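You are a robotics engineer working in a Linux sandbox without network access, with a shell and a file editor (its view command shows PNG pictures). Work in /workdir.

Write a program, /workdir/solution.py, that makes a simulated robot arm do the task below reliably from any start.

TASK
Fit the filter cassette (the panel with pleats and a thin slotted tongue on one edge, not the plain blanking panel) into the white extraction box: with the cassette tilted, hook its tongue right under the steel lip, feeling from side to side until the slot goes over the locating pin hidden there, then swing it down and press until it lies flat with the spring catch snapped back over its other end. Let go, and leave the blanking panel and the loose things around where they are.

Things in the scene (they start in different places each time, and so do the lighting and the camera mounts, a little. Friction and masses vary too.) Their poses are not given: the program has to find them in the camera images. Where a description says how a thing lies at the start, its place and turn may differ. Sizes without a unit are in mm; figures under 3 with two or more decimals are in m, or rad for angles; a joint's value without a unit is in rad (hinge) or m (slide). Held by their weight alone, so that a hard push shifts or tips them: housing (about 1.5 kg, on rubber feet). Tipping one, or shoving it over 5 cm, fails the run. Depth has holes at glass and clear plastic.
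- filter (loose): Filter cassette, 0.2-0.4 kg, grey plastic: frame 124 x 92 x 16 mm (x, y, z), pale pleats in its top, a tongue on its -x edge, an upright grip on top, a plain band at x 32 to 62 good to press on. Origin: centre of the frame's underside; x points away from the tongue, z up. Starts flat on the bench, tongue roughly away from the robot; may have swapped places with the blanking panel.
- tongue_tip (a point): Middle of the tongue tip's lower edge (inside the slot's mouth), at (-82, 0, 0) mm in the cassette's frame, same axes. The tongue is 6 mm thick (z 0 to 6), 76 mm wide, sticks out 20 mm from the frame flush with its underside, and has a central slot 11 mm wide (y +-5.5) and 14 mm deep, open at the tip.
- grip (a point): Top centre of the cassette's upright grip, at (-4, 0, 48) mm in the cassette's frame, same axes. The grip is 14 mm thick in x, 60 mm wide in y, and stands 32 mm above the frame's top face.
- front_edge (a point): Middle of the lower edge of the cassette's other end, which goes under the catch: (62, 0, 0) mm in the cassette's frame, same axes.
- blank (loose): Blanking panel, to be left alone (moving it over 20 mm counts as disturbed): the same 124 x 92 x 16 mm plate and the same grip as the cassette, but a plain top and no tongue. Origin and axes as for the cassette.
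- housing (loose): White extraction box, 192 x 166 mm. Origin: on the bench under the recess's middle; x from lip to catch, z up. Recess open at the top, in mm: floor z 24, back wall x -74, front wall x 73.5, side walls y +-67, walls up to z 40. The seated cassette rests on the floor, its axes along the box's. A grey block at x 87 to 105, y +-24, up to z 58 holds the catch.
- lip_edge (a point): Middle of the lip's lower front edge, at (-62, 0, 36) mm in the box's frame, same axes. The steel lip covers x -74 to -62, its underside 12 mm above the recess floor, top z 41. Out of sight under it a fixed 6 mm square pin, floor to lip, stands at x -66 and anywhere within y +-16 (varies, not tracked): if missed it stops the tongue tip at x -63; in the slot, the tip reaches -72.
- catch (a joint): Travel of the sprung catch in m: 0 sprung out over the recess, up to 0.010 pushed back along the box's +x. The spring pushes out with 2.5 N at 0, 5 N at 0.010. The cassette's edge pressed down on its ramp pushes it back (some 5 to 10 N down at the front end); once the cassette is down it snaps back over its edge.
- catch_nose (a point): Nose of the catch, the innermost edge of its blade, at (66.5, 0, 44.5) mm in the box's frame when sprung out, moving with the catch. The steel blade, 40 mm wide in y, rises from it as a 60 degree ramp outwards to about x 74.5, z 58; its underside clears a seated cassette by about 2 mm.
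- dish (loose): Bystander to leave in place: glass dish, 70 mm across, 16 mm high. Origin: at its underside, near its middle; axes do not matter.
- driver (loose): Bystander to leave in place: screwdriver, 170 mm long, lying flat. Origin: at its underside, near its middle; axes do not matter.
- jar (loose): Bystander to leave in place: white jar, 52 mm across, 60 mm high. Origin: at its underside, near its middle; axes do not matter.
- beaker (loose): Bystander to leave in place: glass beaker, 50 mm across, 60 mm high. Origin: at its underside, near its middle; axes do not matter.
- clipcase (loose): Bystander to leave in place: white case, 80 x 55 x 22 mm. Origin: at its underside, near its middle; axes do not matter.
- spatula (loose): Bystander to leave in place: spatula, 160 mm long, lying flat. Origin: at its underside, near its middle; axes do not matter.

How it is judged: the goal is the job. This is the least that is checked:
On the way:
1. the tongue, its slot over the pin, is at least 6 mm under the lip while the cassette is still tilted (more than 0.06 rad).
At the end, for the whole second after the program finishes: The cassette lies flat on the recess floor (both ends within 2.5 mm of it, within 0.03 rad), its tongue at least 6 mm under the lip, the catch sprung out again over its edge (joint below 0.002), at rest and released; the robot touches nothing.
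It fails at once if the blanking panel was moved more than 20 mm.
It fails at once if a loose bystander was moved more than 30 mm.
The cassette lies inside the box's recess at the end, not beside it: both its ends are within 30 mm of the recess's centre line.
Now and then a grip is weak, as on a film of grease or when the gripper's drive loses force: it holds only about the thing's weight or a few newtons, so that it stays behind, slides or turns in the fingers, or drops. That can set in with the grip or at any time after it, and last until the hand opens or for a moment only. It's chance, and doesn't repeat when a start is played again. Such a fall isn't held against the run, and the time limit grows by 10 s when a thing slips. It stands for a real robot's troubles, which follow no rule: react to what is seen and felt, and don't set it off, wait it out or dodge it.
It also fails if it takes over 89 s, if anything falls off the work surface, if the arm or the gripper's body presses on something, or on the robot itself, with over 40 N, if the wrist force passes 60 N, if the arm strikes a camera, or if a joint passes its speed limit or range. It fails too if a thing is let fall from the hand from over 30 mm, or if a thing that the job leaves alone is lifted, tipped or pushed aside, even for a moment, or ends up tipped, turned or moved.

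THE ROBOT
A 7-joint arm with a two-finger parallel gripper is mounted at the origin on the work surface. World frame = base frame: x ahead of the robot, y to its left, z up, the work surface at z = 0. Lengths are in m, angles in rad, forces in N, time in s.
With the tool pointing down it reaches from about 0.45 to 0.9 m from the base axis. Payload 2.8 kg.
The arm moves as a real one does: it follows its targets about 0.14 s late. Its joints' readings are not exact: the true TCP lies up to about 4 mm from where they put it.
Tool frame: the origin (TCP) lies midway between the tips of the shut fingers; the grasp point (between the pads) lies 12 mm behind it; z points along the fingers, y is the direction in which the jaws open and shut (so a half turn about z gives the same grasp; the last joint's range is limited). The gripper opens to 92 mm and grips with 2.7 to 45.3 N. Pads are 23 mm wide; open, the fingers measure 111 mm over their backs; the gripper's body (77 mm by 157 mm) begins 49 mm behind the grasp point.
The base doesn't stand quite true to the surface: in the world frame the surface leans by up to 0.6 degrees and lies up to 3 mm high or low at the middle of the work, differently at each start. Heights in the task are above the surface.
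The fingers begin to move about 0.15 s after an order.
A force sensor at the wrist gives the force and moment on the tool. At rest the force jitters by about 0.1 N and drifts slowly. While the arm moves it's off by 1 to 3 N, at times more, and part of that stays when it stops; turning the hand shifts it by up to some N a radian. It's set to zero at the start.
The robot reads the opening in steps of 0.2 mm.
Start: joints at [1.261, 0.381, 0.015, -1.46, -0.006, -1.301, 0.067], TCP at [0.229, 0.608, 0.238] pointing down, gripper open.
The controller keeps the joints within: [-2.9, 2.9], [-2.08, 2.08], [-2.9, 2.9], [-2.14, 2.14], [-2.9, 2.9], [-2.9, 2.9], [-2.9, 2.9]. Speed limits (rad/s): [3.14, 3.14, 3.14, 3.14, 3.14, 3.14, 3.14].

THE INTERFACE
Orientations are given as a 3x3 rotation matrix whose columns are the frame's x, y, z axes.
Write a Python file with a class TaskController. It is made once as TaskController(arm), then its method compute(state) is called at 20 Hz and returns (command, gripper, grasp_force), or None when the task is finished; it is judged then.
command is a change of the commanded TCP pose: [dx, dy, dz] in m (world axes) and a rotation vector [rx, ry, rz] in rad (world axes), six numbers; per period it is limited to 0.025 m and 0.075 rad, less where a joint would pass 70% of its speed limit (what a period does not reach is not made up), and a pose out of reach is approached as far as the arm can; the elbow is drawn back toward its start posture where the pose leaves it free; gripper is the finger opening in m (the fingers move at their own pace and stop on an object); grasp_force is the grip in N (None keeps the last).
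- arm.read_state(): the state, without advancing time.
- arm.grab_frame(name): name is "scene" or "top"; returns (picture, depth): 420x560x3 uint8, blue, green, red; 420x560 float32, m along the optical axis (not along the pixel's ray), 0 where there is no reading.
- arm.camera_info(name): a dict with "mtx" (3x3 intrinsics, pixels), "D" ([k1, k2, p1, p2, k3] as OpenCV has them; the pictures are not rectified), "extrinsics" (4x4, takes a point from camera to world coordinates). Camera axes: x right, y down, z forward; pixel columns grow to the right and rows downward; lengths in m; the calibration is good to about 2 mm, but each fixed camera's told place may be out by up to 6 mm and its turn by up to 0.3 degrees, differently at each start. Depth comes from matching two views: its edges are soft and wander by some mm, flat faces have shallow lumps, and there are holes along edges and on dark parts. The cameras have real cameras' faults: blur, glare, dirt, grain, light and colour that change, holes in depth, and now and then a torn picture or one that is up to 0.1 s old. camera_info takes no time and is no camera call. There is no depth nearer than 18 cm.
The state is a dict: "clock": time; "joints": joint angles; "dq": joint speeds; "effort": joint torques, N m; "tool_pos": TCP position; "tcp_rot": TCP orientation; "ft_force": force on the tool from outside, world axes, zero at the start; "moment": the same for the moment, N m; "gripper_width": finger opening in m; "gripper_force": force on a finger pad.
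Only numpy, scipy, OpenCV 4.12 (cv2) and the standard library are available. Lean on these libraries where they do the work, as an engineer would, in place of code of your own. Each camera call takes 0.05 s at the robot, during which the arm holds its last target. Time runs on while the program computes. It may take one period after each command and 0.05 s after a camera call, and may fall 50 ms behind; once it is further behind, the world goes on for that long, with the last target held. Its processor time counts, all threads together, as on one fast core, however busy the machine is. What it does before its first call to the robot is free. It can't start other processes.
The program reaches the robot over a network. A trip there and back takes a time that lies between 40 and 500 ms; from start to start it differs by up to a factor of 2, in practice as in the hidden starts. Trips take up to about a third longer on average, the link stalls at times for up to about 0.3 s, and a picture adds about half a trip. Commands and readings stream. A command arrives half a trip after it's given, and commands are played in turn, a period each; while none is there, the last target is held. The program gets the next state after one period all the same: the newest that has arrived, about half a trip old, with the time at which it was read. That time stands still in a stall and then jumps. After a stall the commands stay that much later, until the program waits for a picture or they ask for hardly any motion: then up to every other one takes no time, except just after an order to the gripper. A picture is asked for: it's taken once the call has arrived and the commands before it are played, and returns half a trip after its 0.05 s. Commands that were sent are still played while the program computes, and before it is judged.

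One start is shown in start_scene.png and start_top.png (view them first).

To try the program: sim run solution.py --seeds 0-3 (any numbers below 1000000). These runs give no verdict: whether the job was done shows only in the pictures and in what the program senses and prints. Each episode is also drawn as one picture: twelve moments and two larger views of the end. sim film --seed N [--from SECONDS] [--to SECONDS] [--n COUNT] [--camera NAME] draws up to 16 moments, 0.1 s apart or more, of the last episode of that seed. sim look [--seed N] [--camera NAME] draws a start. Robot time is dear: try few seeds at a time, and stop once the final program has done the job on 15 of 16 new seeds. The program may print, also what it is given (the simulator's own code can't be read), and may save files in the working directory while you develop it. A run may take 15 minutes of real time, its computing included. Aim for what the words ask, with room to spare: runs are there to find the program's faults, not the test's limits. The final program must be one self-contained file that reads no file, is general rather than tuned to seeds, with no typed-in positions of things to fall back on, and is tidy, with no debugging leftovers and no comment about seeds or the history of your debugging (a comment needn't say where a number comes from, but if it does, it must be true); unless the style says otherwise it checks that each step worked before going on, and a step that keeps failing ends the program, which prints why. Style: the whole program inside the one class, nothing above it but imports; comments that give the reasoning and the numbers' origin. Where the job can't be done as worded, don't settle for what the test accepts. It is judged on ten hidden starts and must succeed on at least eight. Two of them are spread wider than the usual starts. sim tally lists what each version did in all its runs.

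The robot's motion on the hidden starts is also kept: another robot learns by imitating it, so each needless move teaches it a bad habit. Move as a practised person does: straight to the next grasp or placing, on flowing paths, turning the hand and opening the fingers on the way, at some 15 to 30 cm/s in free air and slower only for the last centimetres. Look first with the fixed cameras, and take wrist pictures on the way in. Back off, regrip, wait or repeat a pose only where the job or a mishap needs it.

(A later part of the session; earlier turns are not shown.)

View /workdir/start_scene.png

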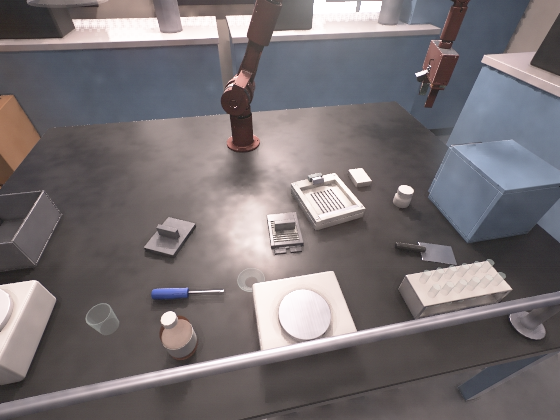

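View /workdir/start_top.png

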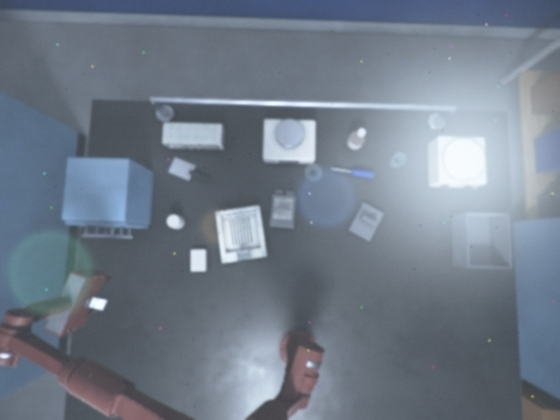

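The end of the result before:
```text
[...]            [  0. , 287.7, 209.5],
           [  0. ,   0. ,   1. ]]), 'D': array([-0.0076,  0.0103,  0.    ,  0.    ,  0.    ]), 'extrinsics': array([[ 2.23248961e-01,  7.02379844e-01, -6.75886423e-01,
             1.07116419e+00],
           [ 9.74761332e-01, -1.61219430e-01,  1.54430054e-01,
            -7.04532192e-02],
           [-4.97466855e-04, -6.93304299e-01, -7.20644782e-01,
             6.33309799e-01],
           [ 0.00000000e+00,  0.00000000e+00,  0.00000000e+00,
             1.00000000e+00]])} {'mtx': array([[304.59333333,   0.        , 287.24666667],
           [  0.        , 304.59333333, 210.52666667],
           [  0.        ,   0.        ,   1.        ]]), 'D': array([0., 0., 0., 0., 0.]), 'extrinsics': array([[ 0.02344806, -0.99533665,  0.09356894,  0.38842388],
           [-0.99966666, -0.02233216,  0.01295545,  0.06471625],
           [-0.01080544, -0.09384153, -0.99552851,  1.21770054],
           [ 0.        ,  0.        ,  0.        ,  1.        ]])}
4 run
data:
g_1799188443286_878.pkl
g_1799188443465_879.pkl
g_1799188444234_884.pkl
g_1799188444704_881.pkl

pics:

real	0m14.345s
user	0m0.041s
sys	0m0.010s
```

```bash
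cd /workdir; mv data/*878.pkl data/s0.pkl; mv data/*881.pkl data/s1.pkl; mv data/*879.pkl data/s2.pkl; mv data/*884.pkl data/s3.pkl
cat > v.py <<'E'
import numpy as np,cv2,pickle,sys
def cloud(info,depth):
    h,w=depth.shape
    u,v=np.meshgrid(np.arange(w),np.arange(h))
    n=cv2.undistortPoints(np.stack([u,v],-1).reshape(-1,1,2).astype(np.float32),info['mtx'],info['D']).reshape(h,w,2)
    p=np.dstack([n*depth[...,None],depth]);E=info['extrinsics']
    return p@E[:3,:3].T+E[:3,3]
if __name__=='__main__':
  for s in sys.argv[1:]:
    d=pickle.load(open(f'data/s{s}.pkl','rb'));rows=[]
    for n,(x0,y0) in (('scene',(120,150)),('top',(150,150))):
        im,de=d[n][0];P=cloud(d[n+'_info'],de)
        z=cv2.applyColorMap(np.clip((P[...,2]+.01)/.07*255,0,255).astype(np.uint8),cv2.COLORMAP_TURBO);z[de==0]=0
        rows+=[cv2.resize(a[y0:y0+130,x0:x0+280],None,fx=3.5,fy=3.5,interpolation=cv2.INTER_CUBIC) for a in (im,z)]
    cv2.imwrite(f'pics/v{s}.png',np.vstack([np.hstack(rows[:2]),np.hstack(rows[2:])]))
E
python3 v.py 0 1 2 3; sim look --seed 5; sim tally
```

View /workdir/pics/v0.png

View /workdir/pics/v1.png

View /workdir/pics/v2.png

```text
picture: /workdir/pics/look_1.png
version 1, grab.py: 4 runs, on seeds 0-3; peak wrist force 0 N, highest fall 0 mm, largest shift of a thing to be left alone 0 mm
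The program as it stands hasn't run.
```

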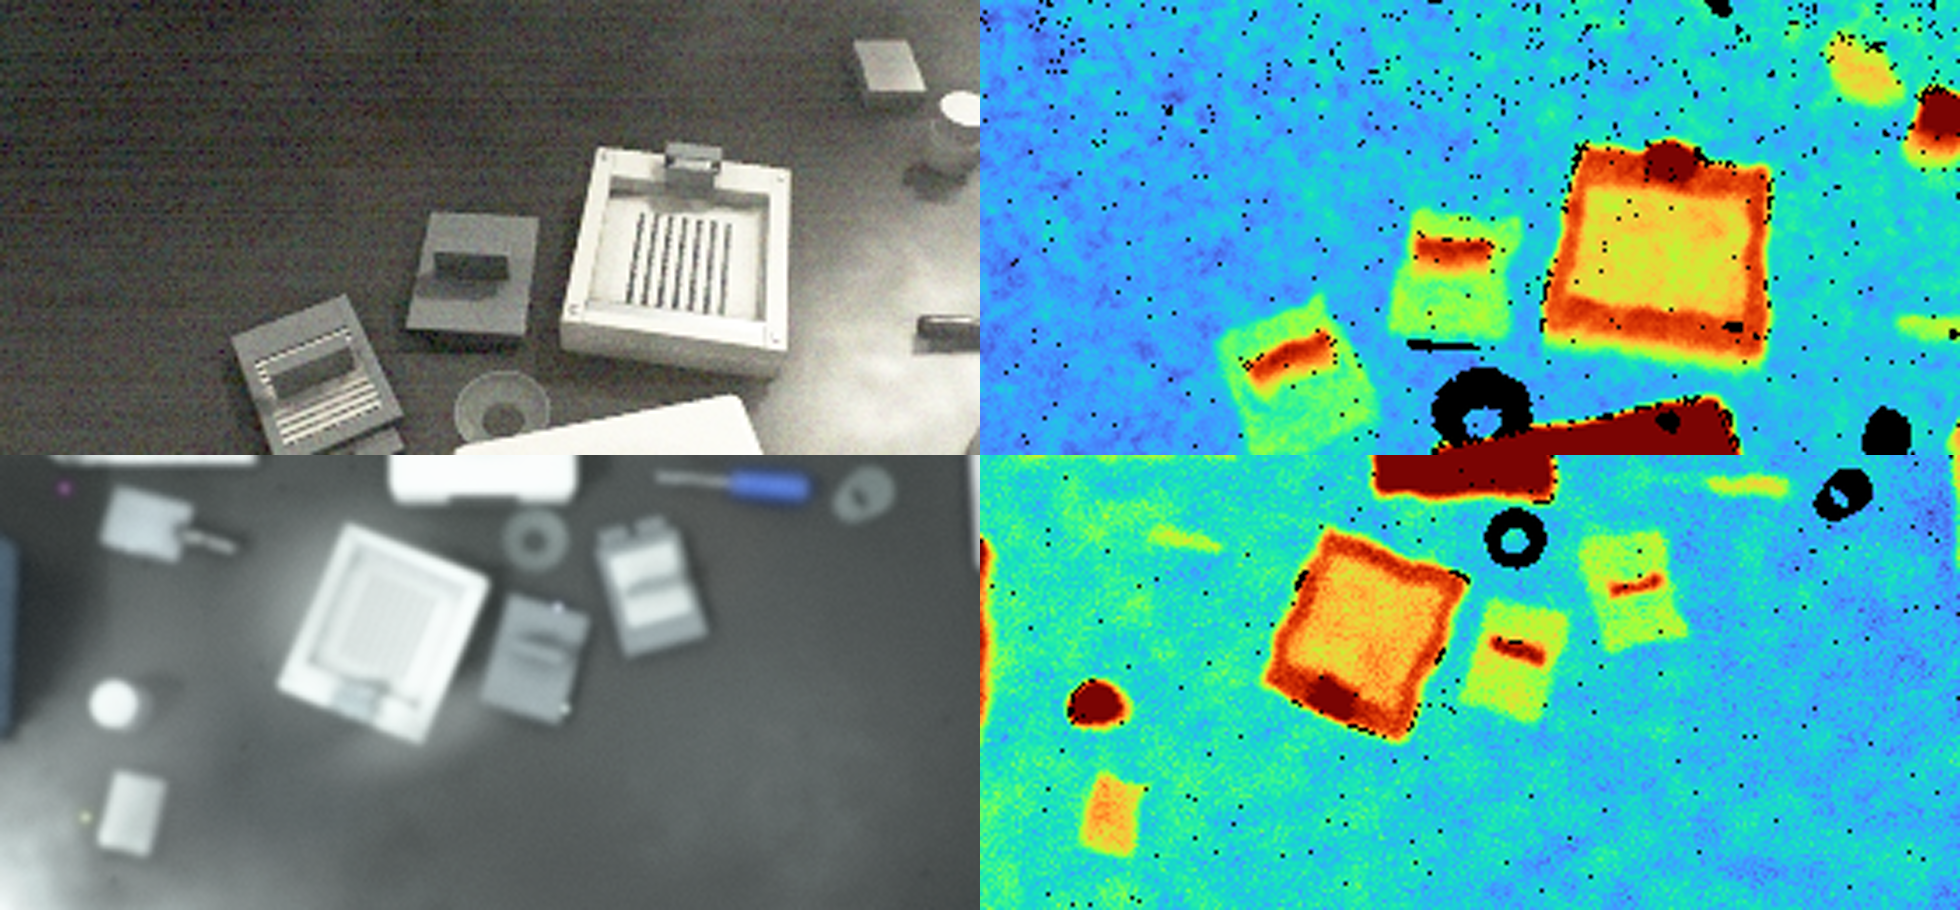

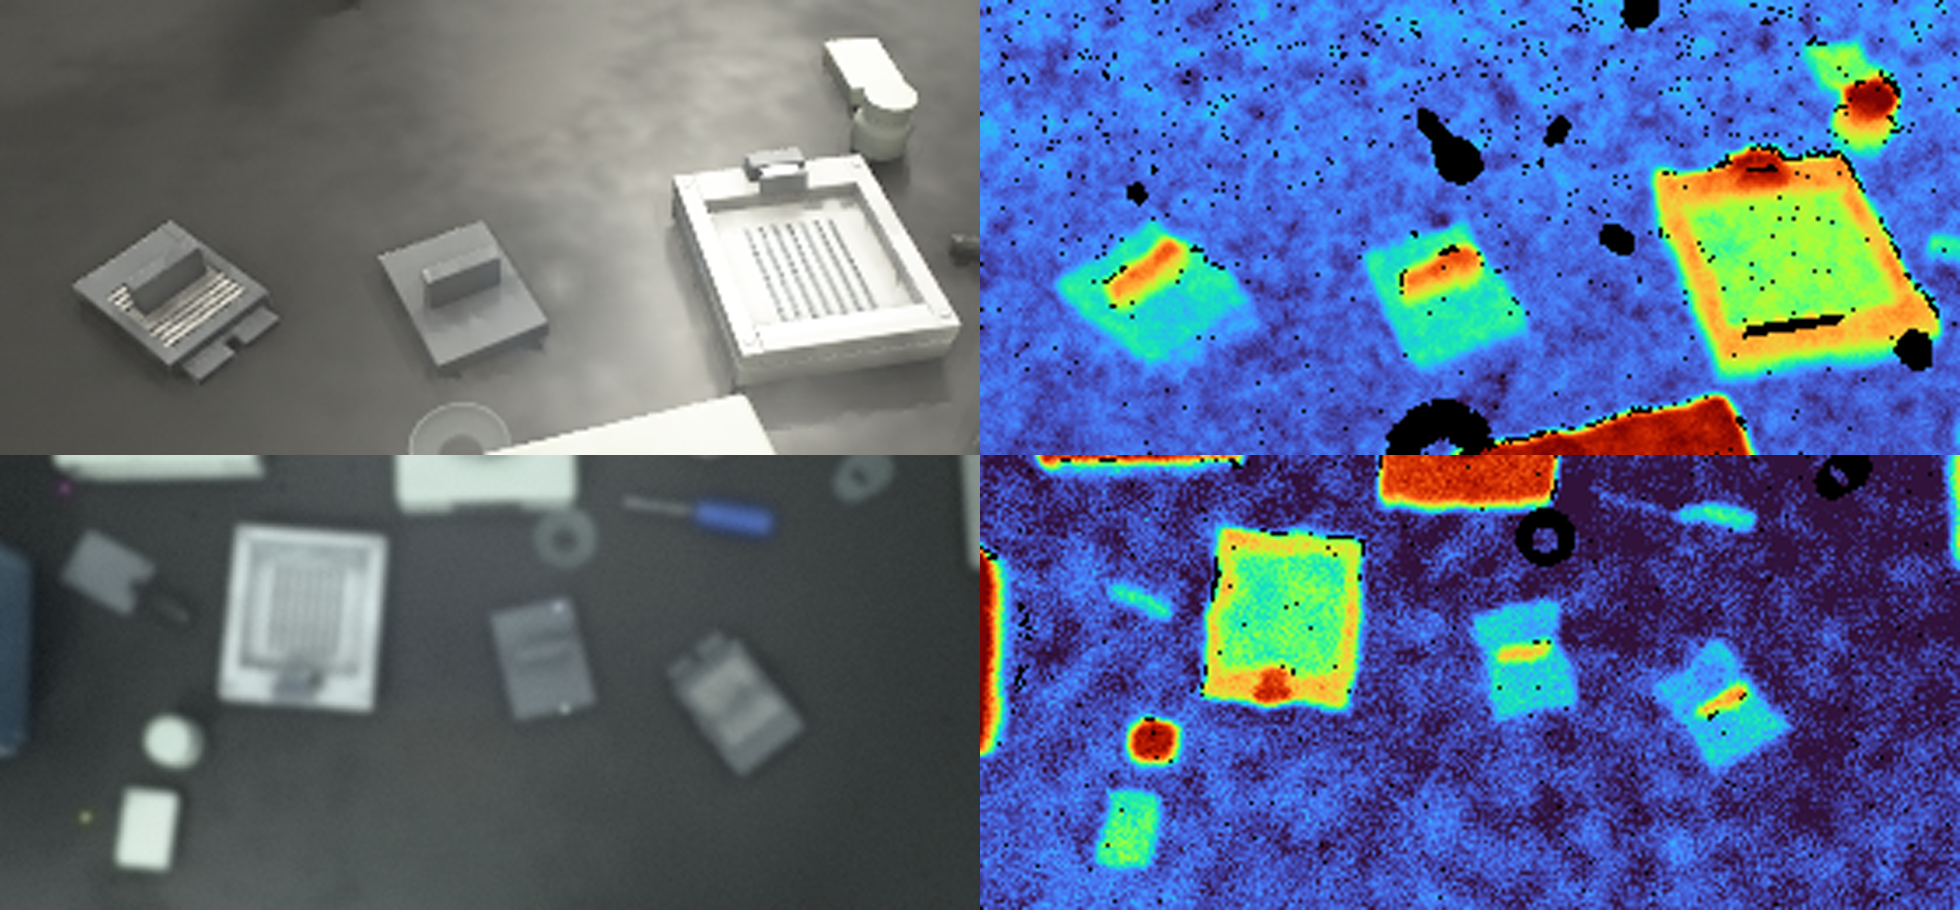

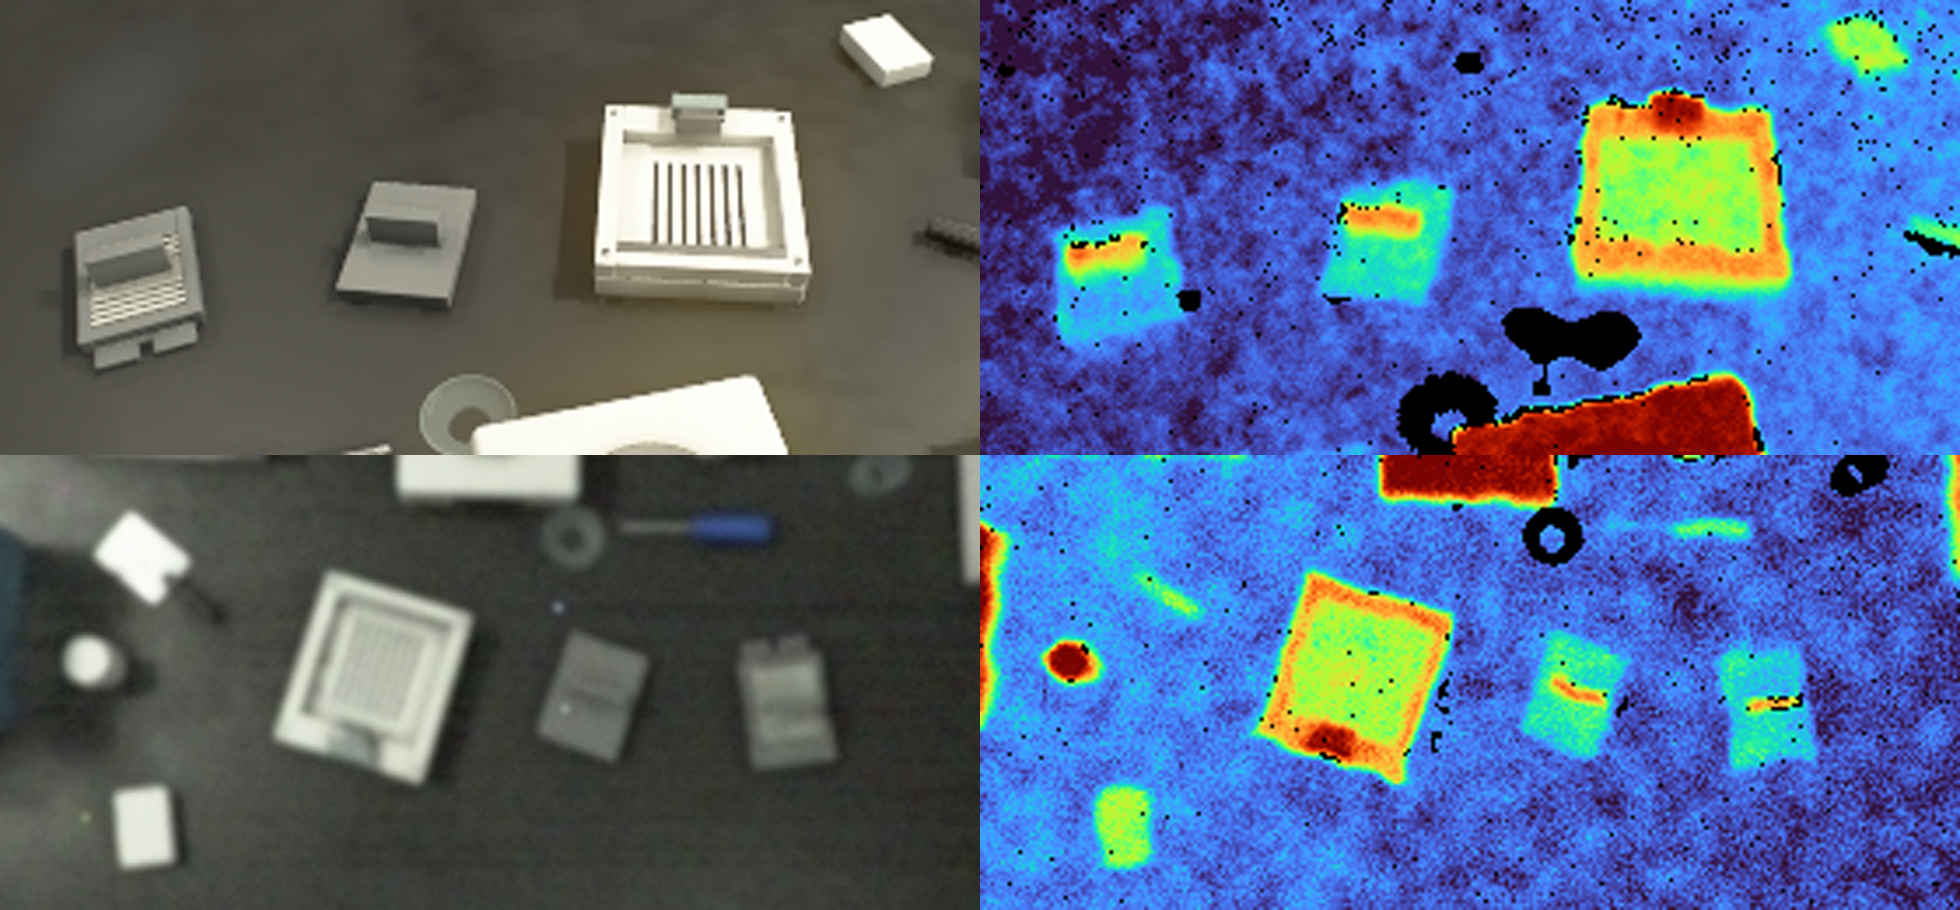

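```bash
cd /workdir; cat > r.py <<'E'
import numpy as np,cv2,pickle
from v import cloud
out=[]
for s in range(4):
    d=pickle.load(open(f'data/s{s}.pkl','rb'));col=[]
    for n in('top','scene'):
        info=d[n+'_info']
        for im,de in d[n]:
            P=cloud(info,de)
            m=(de>0)&(P[...,0]>.3)&(P[...,0]<.85)&(abs(P[...,1])<.45)&(abs(P[...,2])<.03)
            Q=P[m];A=np.c_[Q[:,0]-.6,Q[:,1],np.ones(len(Q))];k=np.ones(len(Q),bool)
            for t in(.01,.006,.005,.005):
                c=np.linalg.lstsq(A[k],Q[k,2],rcond=None)[0];k=abs(A@c-Q[:,2])<t
            print(s,n,(c*1000).round(1),(A@c-Q[:,2])[k].std().round(4))
        h=P[...,2]-(c[0]*(P[...,0]-.6)+c[1]*P[...,1]+c[2])
        if n=='top':
            mk=((h>.018)&(h<.07)&(de>0)).astype(np.uint8);mk=cv2.morphologyEx(mk,cv2.MORPH_OPEN,np.ones((3,3)))
            N,L,st,_=cv2.connectedComponentsWithStats(mk)
            for i in range(1,N):
                r=cv2.minAreaRect((P[L==i][:,:2]*1000).astype(np.float32))
                if 180<max(r[1])<215 and 155<min(r[1])<190: rr=r
            a=np.radians(rr[2]+(0 if rr[1][0]>rr[1][1] else 90)); a+=np.pi*(np.cos(a)>0); print(rr)
        g=np.arange(-120,120,.5);X,Y=np.meshgrid(g,g)
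        W=np.dstack([rr[0][0]+X*np.cos(a)-Y*np.sin(a),rr[0][1]+X*np.sin(a)+Y*np.cos(a),X*0+40])/1000
        E=np.linalg.inv(info['extrinsics'])
        uv=cv2.projectPoints(W.reshape(-1,3),cv2.Rodrigues(E[:3,:3])[0],E[:3,3],info['mtx'],info['D'])[0].reshape(480,480,2).astype(np.float32)
        col.append(cv2.remap(np.mean([f[0] for f in d[n]],0).astype(np.uint8),uv,None,cv2.INTER_CUBIC))
    out.append(np.vstack(col))
cv2.imwrite('pics/r.png',np.hstack(out))
E
python3 r.py
```

View /workdir/pics/r.png

```text
0 top [ 0.4  7.6 10.5] 0.0024
0 top [-0.4  8.1 10.5] 0.0024
0 top [-0.8  7.4 10.4] 0.0024
((560.4879760742188, 161.75299072265625), (175.03732299804688, 197.13116455078125), 69.38951110839844)
0 scene [-4.3  9.4  6.8] 0.002
0 scene [-4.8  9.2  6.8] 0.002
0 scene [-4.4  9.3  6.8] 0.002
1 top [-9.3  5.1 -7.2] 0.0024
1 top [-9.3  5.  -7.2] 0.0024
1 top [-9.4  4.6 -7.2] 0.0024
((584.0903930664062, 267.96966552734375), (176.30178833007812, 201.1968536376953), 85.7611312866211)
1 scene [-8.2  2.5 -2.2] 0.0019
1 scene [-7.4  2.7 -2.2] 0.0019
1 scene [-7.6  2.9 -2.3] 0.002
2 top [ 4.4  7.7 -0.8] 0.0024
2 top [ 3.7  8.3 -0.6] 0.0024
2 top [ 3.4  7.6 -0.8] 0.0024
((515.4597778320312, 175.664306640625), (176.94276428222656, 202.4892120361328), 75.51346588134766)
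2 scene [ 2.2 12.6 -2.2] 0.002
2 scene [ 1.8 12.2 -2.3] 0.002
2 scene [ 1.9 12.9 -2.2] 0.002
3 top [ 9.4 -0.   2.1] 0.0024
3 top [9.  0.  2.2] 0.0024
3 top [8.9 0.3 2.2] 0.0024
((491.3394775390625, 267.37066650390625), (202.3717498779297, 172.23638916015625), 16.085359573364258)
3 scene [11.   1.5 -1.6] 0.0021
3 scene [10.9  1.4 -1.6] 0.002
3 scene [10.6  1.3 -1.7] 0.002
```

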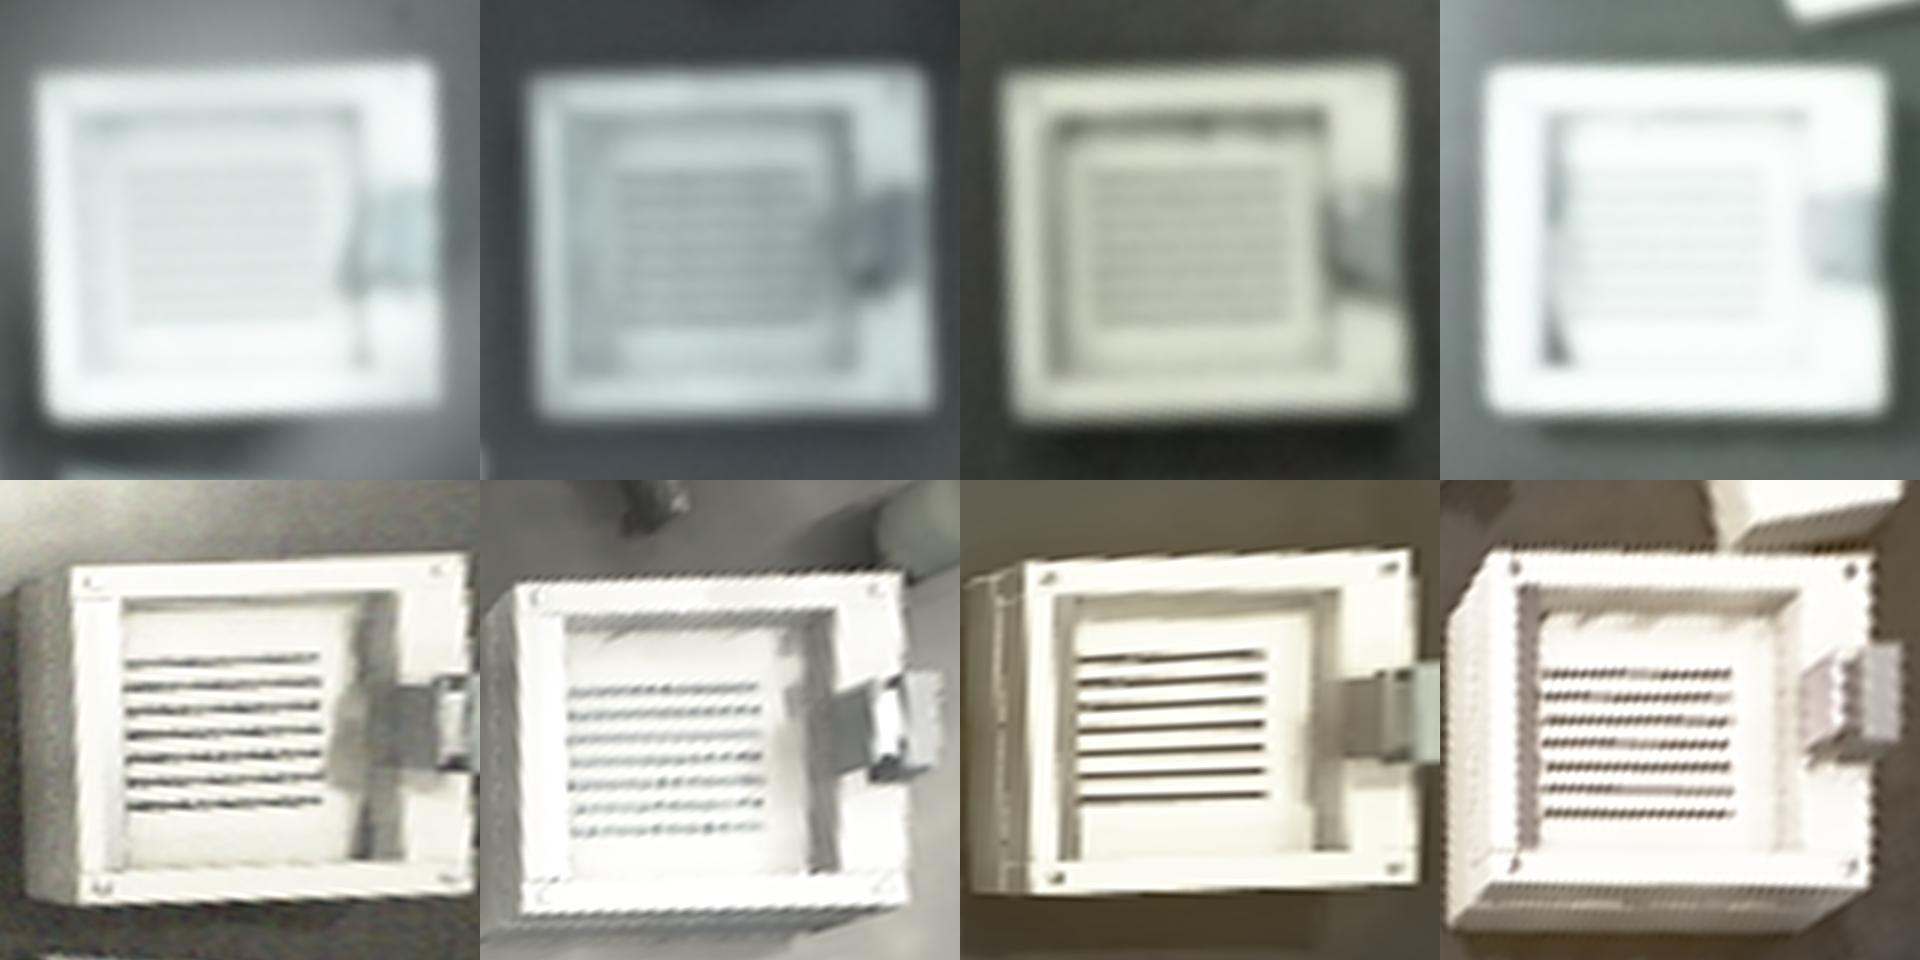

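```bash
cd /workdir; cat > p_head.py <<'E'
import cv2
import numpy as np
from scipy.interpolate import BSpline
from scipy.spatial.transform import Rotation


class TaskController:
    """Fits the filter cassette into the extraction box.

    The cameras place things to within about 1 cm, which is enough to grasp the cassette and to
    lower it into the recess. Floor, pin, slot and back wall are then found by touch.
    The job is one generator that yields a command per period. Poses are 4x4 matrices; units are
    m, rad, N and s. The "bench" frame is the world frame, leaned so that the surface is z = 0.
    """

    # Shapes as blocks (low corner, high corner), from the task's sizes. Where the box's 192 mm
    # lie along x was read off the pictures; the catch and its holder count as one block.
    PANEL = 1e-3 * np.array([[[-62, -46, 0], [62, 46, 16]], [[-11, -30, 16], [3, 30, 48]]])
    CASSETTE = np.vstack([PANEL, 1e-3 * np.array([[[-82, -38, 0], [-62, 38, 6]]])])
    BOX = 1e-3 * np.array([[[-86, -83, 0], [106, 83, 24]], [[-86, -83, 24], [-62, 83, 40]],
                           [[73.5, -83, 24], [106, 83, 40]], [[-86, -83, 24], [106, -67, 40]],
                           [[-86, 67, 24], [106, 83, 40]], [[71, -22, 40], [105, 22, 58]]])
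    # Height map over all that the arm can reach ahead of it; a cell is about one top-view pixel.
    MAP_CORNER, MAP_SHAPE, CELL = np.array([0.2, -0.64]), (200, 320), 0.004

    class Failure(Exception):
        """A step did not work; the message says why."""

E
cat > p_see.py <<'E'
    # ---------------------------------------------------------------- geometry

    @staticmethod
    def _pose(position=(0, 0, 0), rotvec=(0, 0, 0)):
        pose = np.eye(4)
        pose[:3, :3] = cv2.Rodrigues(np.array(rotvec, float))[0]
        pose[:3, 3] = position
        return pose

    @staticmethod
    def _apply(pose, points):
        return np.asarray(points) @ pose[:3, :3].T + pose[:3, 3]

    @staticmethod
    def _turn(start, end):
        """Rotation vector, in world axes, from one pose's orientation to another's."""
        return Rotation.from_matrix(end[:3, :3] @ start[:3, :3].T).as_rotvec()

    # ---------------------------------------------------------------- seeing

    def _camera(self, name):
        info = self.arm.camera_info(name)
        pixels = np.dstack(np.meshgrid(np.arange(560.0), np.arange(420.0)))
        rays = cv2.undistortPoints(pixels.reshape(-1, 1, 2), info["mtx"], info["D"])
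        rays = np.dstack([rays.reshape(pixels.shape), np.ones(pixels.shape[:2])])
        return {"name": name, "mtx": info["mtx"], "D": info["D"],
                "pose": np.array(info["extrinsics"]), "rays": rays.astype(np.float32)}

    def _take_pictures(self):
        for cam in self.cameras:
            picture, cam["depth"] = self.arm.grab_frame(cam["name"])
            cam["grey"] = cv2.cvtColor(picture, cv2.COLOR_BGR2GRAY).astype(np.float32)

    def _cloud(self, cam):
        """The camera's depth points that lie over the map, and their cells."""
        seen = cam["depth"] > 0
        points = self._apply(cam["pose"], cam["rays"][seen] * cam["depth"][seen, None])
        cells = np.rint((points[:, :2] - self.MAP_CORNER) / self.CELL).astype(int)
        inside = ((cells >= 0) & (cells < self.MAP_SHAPE)).all(1)
        return points[inside], cells[inside]

    def _project(self, cam, points):
        local = self._apply(np.linalg.inv(cam["pose"]), points).reshape(-1, 3)
        pixels = cv2.projectPoints(local, np.zeros(3), np.zeros(3), cam["mtx"], cam["D"])[0]
        return pixels.reshape(-1, 2).astype(np.float32)

    def _level_cameras(self):
        """Move each camera into the bench frame by the surface that it sees."""
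        middle = self.MAP_CORNER + self.CELL * np.array(self.MAP_SHAPE) / 2

        def surface(slope_x, slope_y, height):
            return self._pose([*middle, height], [slope_y, -slope_x, 0]) @ self._pose([*-middle, 0])

        planes = []
        for cam in self.cameras:
            points = self._cloud(cam)[0][::5]
            terms = np.c_[points[:, :2] - middle, np.ones(len(points))]
            plane = np.zeros(3)
            for band in (0.03, 0.012, 0.007, 0.005, 0.005):
                near = np.abs(terms @ plane - points[:, 2]) < band
                plane = np.linalg.lstsq(terms[near], points[near, 2], rcond=None)[0]
            cam["pose"] = np.linalg.inv(surface(*plane)) @ cam["pose"]
            planes.append(plane)
        # The surface's height (+-3 mm) is known better than the cameras' (+-6 mm), so only a
        # part of the height seen is believed.
        self.bench = surface(*np.mean(planes, 0) * [1, 1, 0.3])

    def _height_map(self):
        """Mean height per cell, and where it is known. What is over 12 cm up may be the arm."""
        total, count = np.zeros((2, *self.MAP_SHAPE))
        for cam in self.cameras:
            points, cells = self._cloud(cam)
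            low = np.abs(points[:, 2]) < 0.12
            np.add.at(total, tuple(cells[low].T), points[low, 2])
            np.add.at(count, tuple(cells[low].T), 1.0)
        total, count = (cv2.GaussianBlur(a.astype(np.float32), (5, 5), 0.8) for a in (total, count))
        return total / np.maximum(count, 1e-6), count > 0.05

    def _footprint(self, blocks, pose, places):
        """Height of a level thing's blocks over the given places (..., 2)."""
        local = (places - pose[:2, 3]) @ pose[:2, :2]
        return np.max([((local >= low[:2]) & (local <= high[:2])).all(-1) * high[2]
                       for low, high in blocks], 0).astype(np.float32)

    def _match(self, heights, blocks, turns, wanted):
        """The best few separate places for a shape in a height map, as (rms misfit, pose)."""
        reach = int(np.linalg.norm(np.abs(blocks[..., :2]).max((0, 1))) / self.CELL) + 3
        places = self.CELL * np.moveaxis(np.mgrid[-reach:reach + 1, -reach:reach + 1], 0, -1)
        heights = np.pad(heights, reach)
        misfits = []
        for turn in turns:
            shape = self._footprint(blocks, self._pose(rotvec=[0, 0, turn]), places)
            mask = cv2.dilate(np.float32(shape > 0), np.ones((5, 5)))  # with a rim of bare bench
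            shape = cv2.GaussianBlur(shape, (5, 5), 1.0)
            misfits.append(cv2.matchTemplate(heights, shape, cv2.TM_SQDIFF, mask=mask) / mask.sum())
        misfits = np.array(misfits)
        found = []
        for _ in range(wanted):
            k, i, j = np.unravel_index(misfits.argmin(), misfits.shape)
            place = self.MAP_CORNER + self.CELL * np.array([i, j])
            found.append((np.sqrt(abs(misfits[k, i, j])), self._pose([*place, 0], [0, 0, turns[k]])))
            misfits[:, max(i - 16, 0):i + 17, max(j - 16, 0):j + 17] = np.inf
        return found

    def _render(self, cam, rays, blocks, pose):
        """Depth at which each ray (3, rows, columns) meets the blocks; infinite if it misses."""
        view = (np.linalg.inv(pose) @ cam["pose"]).astype(np.float32)
        slowness = 1 / (np.tensordot(view[:3, :3], rays, 1) + 1e-12)
        depth = np.full(rays.shape[1:], np.inf, np.float32)
        for block in (blocks - view[:3, 3]).astype(np.float32):
            a, b = block[:, :, None, None] * slowness
            enter, leave = np.minimum(a, b).max(0), np.maximum(a, b).min(0)
            depth = np.where(enter < np.minimum(leave, depth), enter, depth)
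        return depth

    def _fit(self, cams, blocks, pose, free=(0, 1, 5), others=()):
        """Refine a pose until its rendered depth matches the cameras'; returns (misfit, pose).

        free lists the coordinates to vary (x, y, z, then turns about them), others the
        (blocks, pose) of things around. The misfit is the mean depth error on the thing.
        """
        low, high = blocks[:, 0].min(0) - 0.015, blocks[:, 1].max(0) + 0.015
        corners = np.array(np.meshgrid(*zip(low, high))).reshape(3, -1).T
        views = []
        for cam in cams:
            pixels = np.clip(self._project(cam, self._apply(pose, corners)), 0, [559, 419])
            u, v, width, height = cv2.boundingRect(pixels.astype(np.float32))
            window = np.s_[v:v + height, u:u + width]
            rays = np.ascontiguousarray(np.moveaxis(cam["rays"][window], -1, 0))
            behind = np.float32(-cam["pose"][2, 3] / np.tensordot(cam["pose"][2, :3], rays, 1))
            for other in others:
                behind = np.minimum(behind, self._render(cam, rays, *other))
            views.append((cam, rays, behind, cam["depth"][window]))

        def compare(trial):
            errors, covered = [], []
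            for cam, rays, behind, seen in views:
                depth = self._render(cam, rays, blocks, trial)
                soft = cv2.GaussianBlur(np.minimum(depth, behind), (5, 5), 1.0)
                errors.append((soft - seen)[seen > 0])
                covered.append((depth < behind)[seen > 0])
            return np.concatenate(errors), np.concatenate(covered)

        # Reweighted Gauss-Newton. A rendering changes pixel by pixel, so the slopes are central
        # differences about a pixel wide; errors well over the depth noise (2-3 mm) count less.
        steps = np.diag([0.0015] * 3 + [0.03] * 3)[list(free)]
        for _ in range(8):
            errors = compare(pose)[0]
            slopes = np.array([compare(pose @ self._pose(s[:3], s[3:]))[0]
                               - compare(pose @ self._pose(-s[:3], -s[3:]))[0] for s in steps]) / 2
            weights = 1 / np.hypot(1, errors / 0.008)
            change = np.linalg.lstsq((slopes * weights).T, -errors * weights, rcond=None)[0]
            pose = pose @ self._pose(*np.split(change @ steps, 2))
            if np.abs(change).max() < 0.1:
                break
        errors, covered = compare(pose)
        if covered.sum() < 200:
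            return np.inf, pose
        return np.minimum(np.abs(errors[covered]), 0.02).mean(), pose

    def _rectify(self, cam, pose, x_range, y_range, z):
        """The picture of a level rectangle of a thing, at 1 mm a pixel, x along the rows."""
        corners = np.array([[x, y, z] for x in x_range for y in y_range])
        flat = np.float32(1000 * (corners[:, :2] - corners[0, :2]))
        warp = cv2.getPerspectiveTransform(flat, self._project(cam, self._apply(pose, corners)))
        return cv2.warpPerspective(cam["grey"], warp, np.rint(flat[-1]).astype(int).tolist(),
                                   flags=cv2.INTER_CUBIC | cv2.WARP_INVERSE_MAP)

    def _edge_turn(self, cam, box):
        """The turn that squares the box's pose with its edges, which are crisp in the picture."""
        turns = np.linspace(-0.07, 0.07, 57)
        sharpness = []
        for turn in turns:
            flat = self._rectify(cam, box @ self._pose(rotvec=[0, 0, turn]),
                                 (-0.096, 0.116), (-0.093, 0.093), 0.04)
            sharpness.append(sum(np.square(np.diff(flat.mean(axis))).sum() for axis in (0, 1)))
        return turns[np.argmax(sharpness)]

    def _pleat_score(self, pose):
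        """How much paler and more striped a panel is where the pleats would be than on its band."""
        score = 0.0
        for cam in self.cameras:
            pleats = self._rectify(cam, pose, (-0.048, -0.020), (-0.03, 0.03), 0.016)
            band = self._rectify(cam, pose, (0.040, 0.056), (-0.03, 0.03), 0.016)
            stripes = [np.median(np.abs(np.diff(part.mean(0)))) for part in (pleats, band)]
            score += (pleats.mean() - band.mean() + 5 * (stripes[0] - stripes[1])) / (band.mean() + 1)
        return score

    def _survey(self):
        """Find the box, the blanking panel and the cassette, in the bench frame."""
        self.cameras = [self._camera(name) for name in ("scene", "top")]
        self._take_pictures()
        self._level_cameras()
        rough = self._match(self._height_map()[0], self.BOX, np.radians(range(0, 360, 12)), 1)[0][1]
        misfits, poses = zip(*(self._fit([cam], self.BOX, rough) for cam in self.cameras))
        poses = [pose @ self._pose(rotvec=[0, 0, self._edge_turn(cam, pose)])
                 for cam, pose in zip(self.cameras, poses)]
        discord = self._turn(*poses)
        self.dbg('box', misfits, discord[2], poses[0][:2,3]-poses[1][:2,3])
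        if max(misfits) > 0.006 or abs(discord[2]) > 0.025:
            raise self.Failure("the box was not seen clearly")
        # The cameras' errors are independent: take their mean, and shift both to agree on it.
        self.box = poses[0] @ self._pose(rotvec=discord / 2)
        self.box[:3, 3] = (poses[0][:3, 3] + poses[1][:3, 3]) / 2
        for cam, pose in zip(self.cameras, poses):
            cam["pose"][:3, 3] += self.box[:3, 3] - pose[:3, 3]

        # Tongues start roughly away from the robot, so x points roughly along the world's -x.
        found = self._match(self._height_map()[0], self.PANEL, np.radians(range(90, 270, 12)), 2)
        panels = [self._fit(self.cameras, self.PANEL, pose, others=[(self.BOX, self.box)])
                  for _, pose in found]
        scores = [self._pleat_score(pose) for _, pose in panels]
        self.dbg('panels', [f[0] for f in found], [p[0] for p in panels], scores)
        (_, self.blank), (misfit, self.cassette) = (panels[i] for i in np.argsort(scores))
        if misfit > 0.006 or abs(scores[0] - scores[1]) < 0.1:
            raise self.Failure("the cassette could not be told from the blanking panel")

E
cat > tsee.py <<'E'
import numpy as np,cv2,pickle,sys,time,glob
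np.set_printoptions(precision=4,suppress=True,linewidth=200,legacy='1.25')
exec(open('p_head.py').read()+open('p_see.py').read())
class A:
    def __init__(s,d):s.d=d
    def camera_info(s,n):return s.d[n+'_info']
    def grab_frame(s,n):return s.d[n][s.k]
    k=0
def mk(d,k=0):
    c=TaskController.__new__(TaskController);c.arm=A(d);c.arm.k=k;c.dbg=lambda *a:print(*[np.round(np.array(x,float),4) if not isinstance(x,str) else x for x in a],end=' ')
    return c
def draw(c,things,S=3):
    o=[]
    for cam,(x0,y0) in zip(c.cameras,((110,140),(160,140))):
        im=cv2.resize(c.arm.grab_frame(cam['name'])[0],None,fx=S,fy=S,interpolation=cv2.INTER_CUBIC)
        for bl,p,col in things:
            for lo,hi in bl:
                q=[[lo[0],lo[1],hi[2]],[hi[0],lo[1],hi[2]],[hi[0],hi[1],hi[2]],[lo[0],hi[1],hi[2]]]
                cv2.polylines(im,[np.int32((c._project(cam,c._apply(p,q))+.5)*S)],True,col,1)
        o.append(im[y0*S:(y0+160)*S,x0*S:(x0+290)*S])
    return np.hstack(o)
if __name__=='__main__':
  out=[]
  for s in sys.argv[1:]:
    d=pickle.load(open(f'data/s{s}.pkl','rb'))
    c=mk(d);t=time.process_time();print(s,end=' ');c._survey();print('t %.2f'%(time.process_time()-t))
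    out.append(draw(c,[(c.BOX,c.box,(0,0,255)),(c.PANEL,c.blank,(255,0,0)),(c.CASSETTE,c.cassette,(0,255,0))]))
  cv2.imwrite('pics/t.png',np.vstack(out[:4]))
E
OMP_NUM_THREADS=1 OPENBLAS_NUM_THREADS=1 python3 tsee.py 0 1 2 3
```

View /workdir/pics/t.png

```text
0 box [0.0029 0.0031] 0.0004 [-0.0078 -0.0013] panels [0.0028 0.0032] [0.0029 0.0031] [-0.1563  1.2195] t 0.83
1 box [0.0028 0.0034] 0.0003 [ 0.0066 -0.0113] panels [0.0034 0.0036] [0.0027 0.0037] [-0.0234  1.0549] t 0.83
2 box [0.003  0.0029] 0.0021 [-0.0091  0.003 ] panels [0.0033 0.004 ] [0.003  0.0039] [-0.0019  0.9401] t 0.79
3 box [0.0031 0.0031] -0.0015 [-0.0005  0.0036] panels [0.0032 0.0035] [0.0033 0.003 ] [ 0.8681 -0.0582] t 0.76
```

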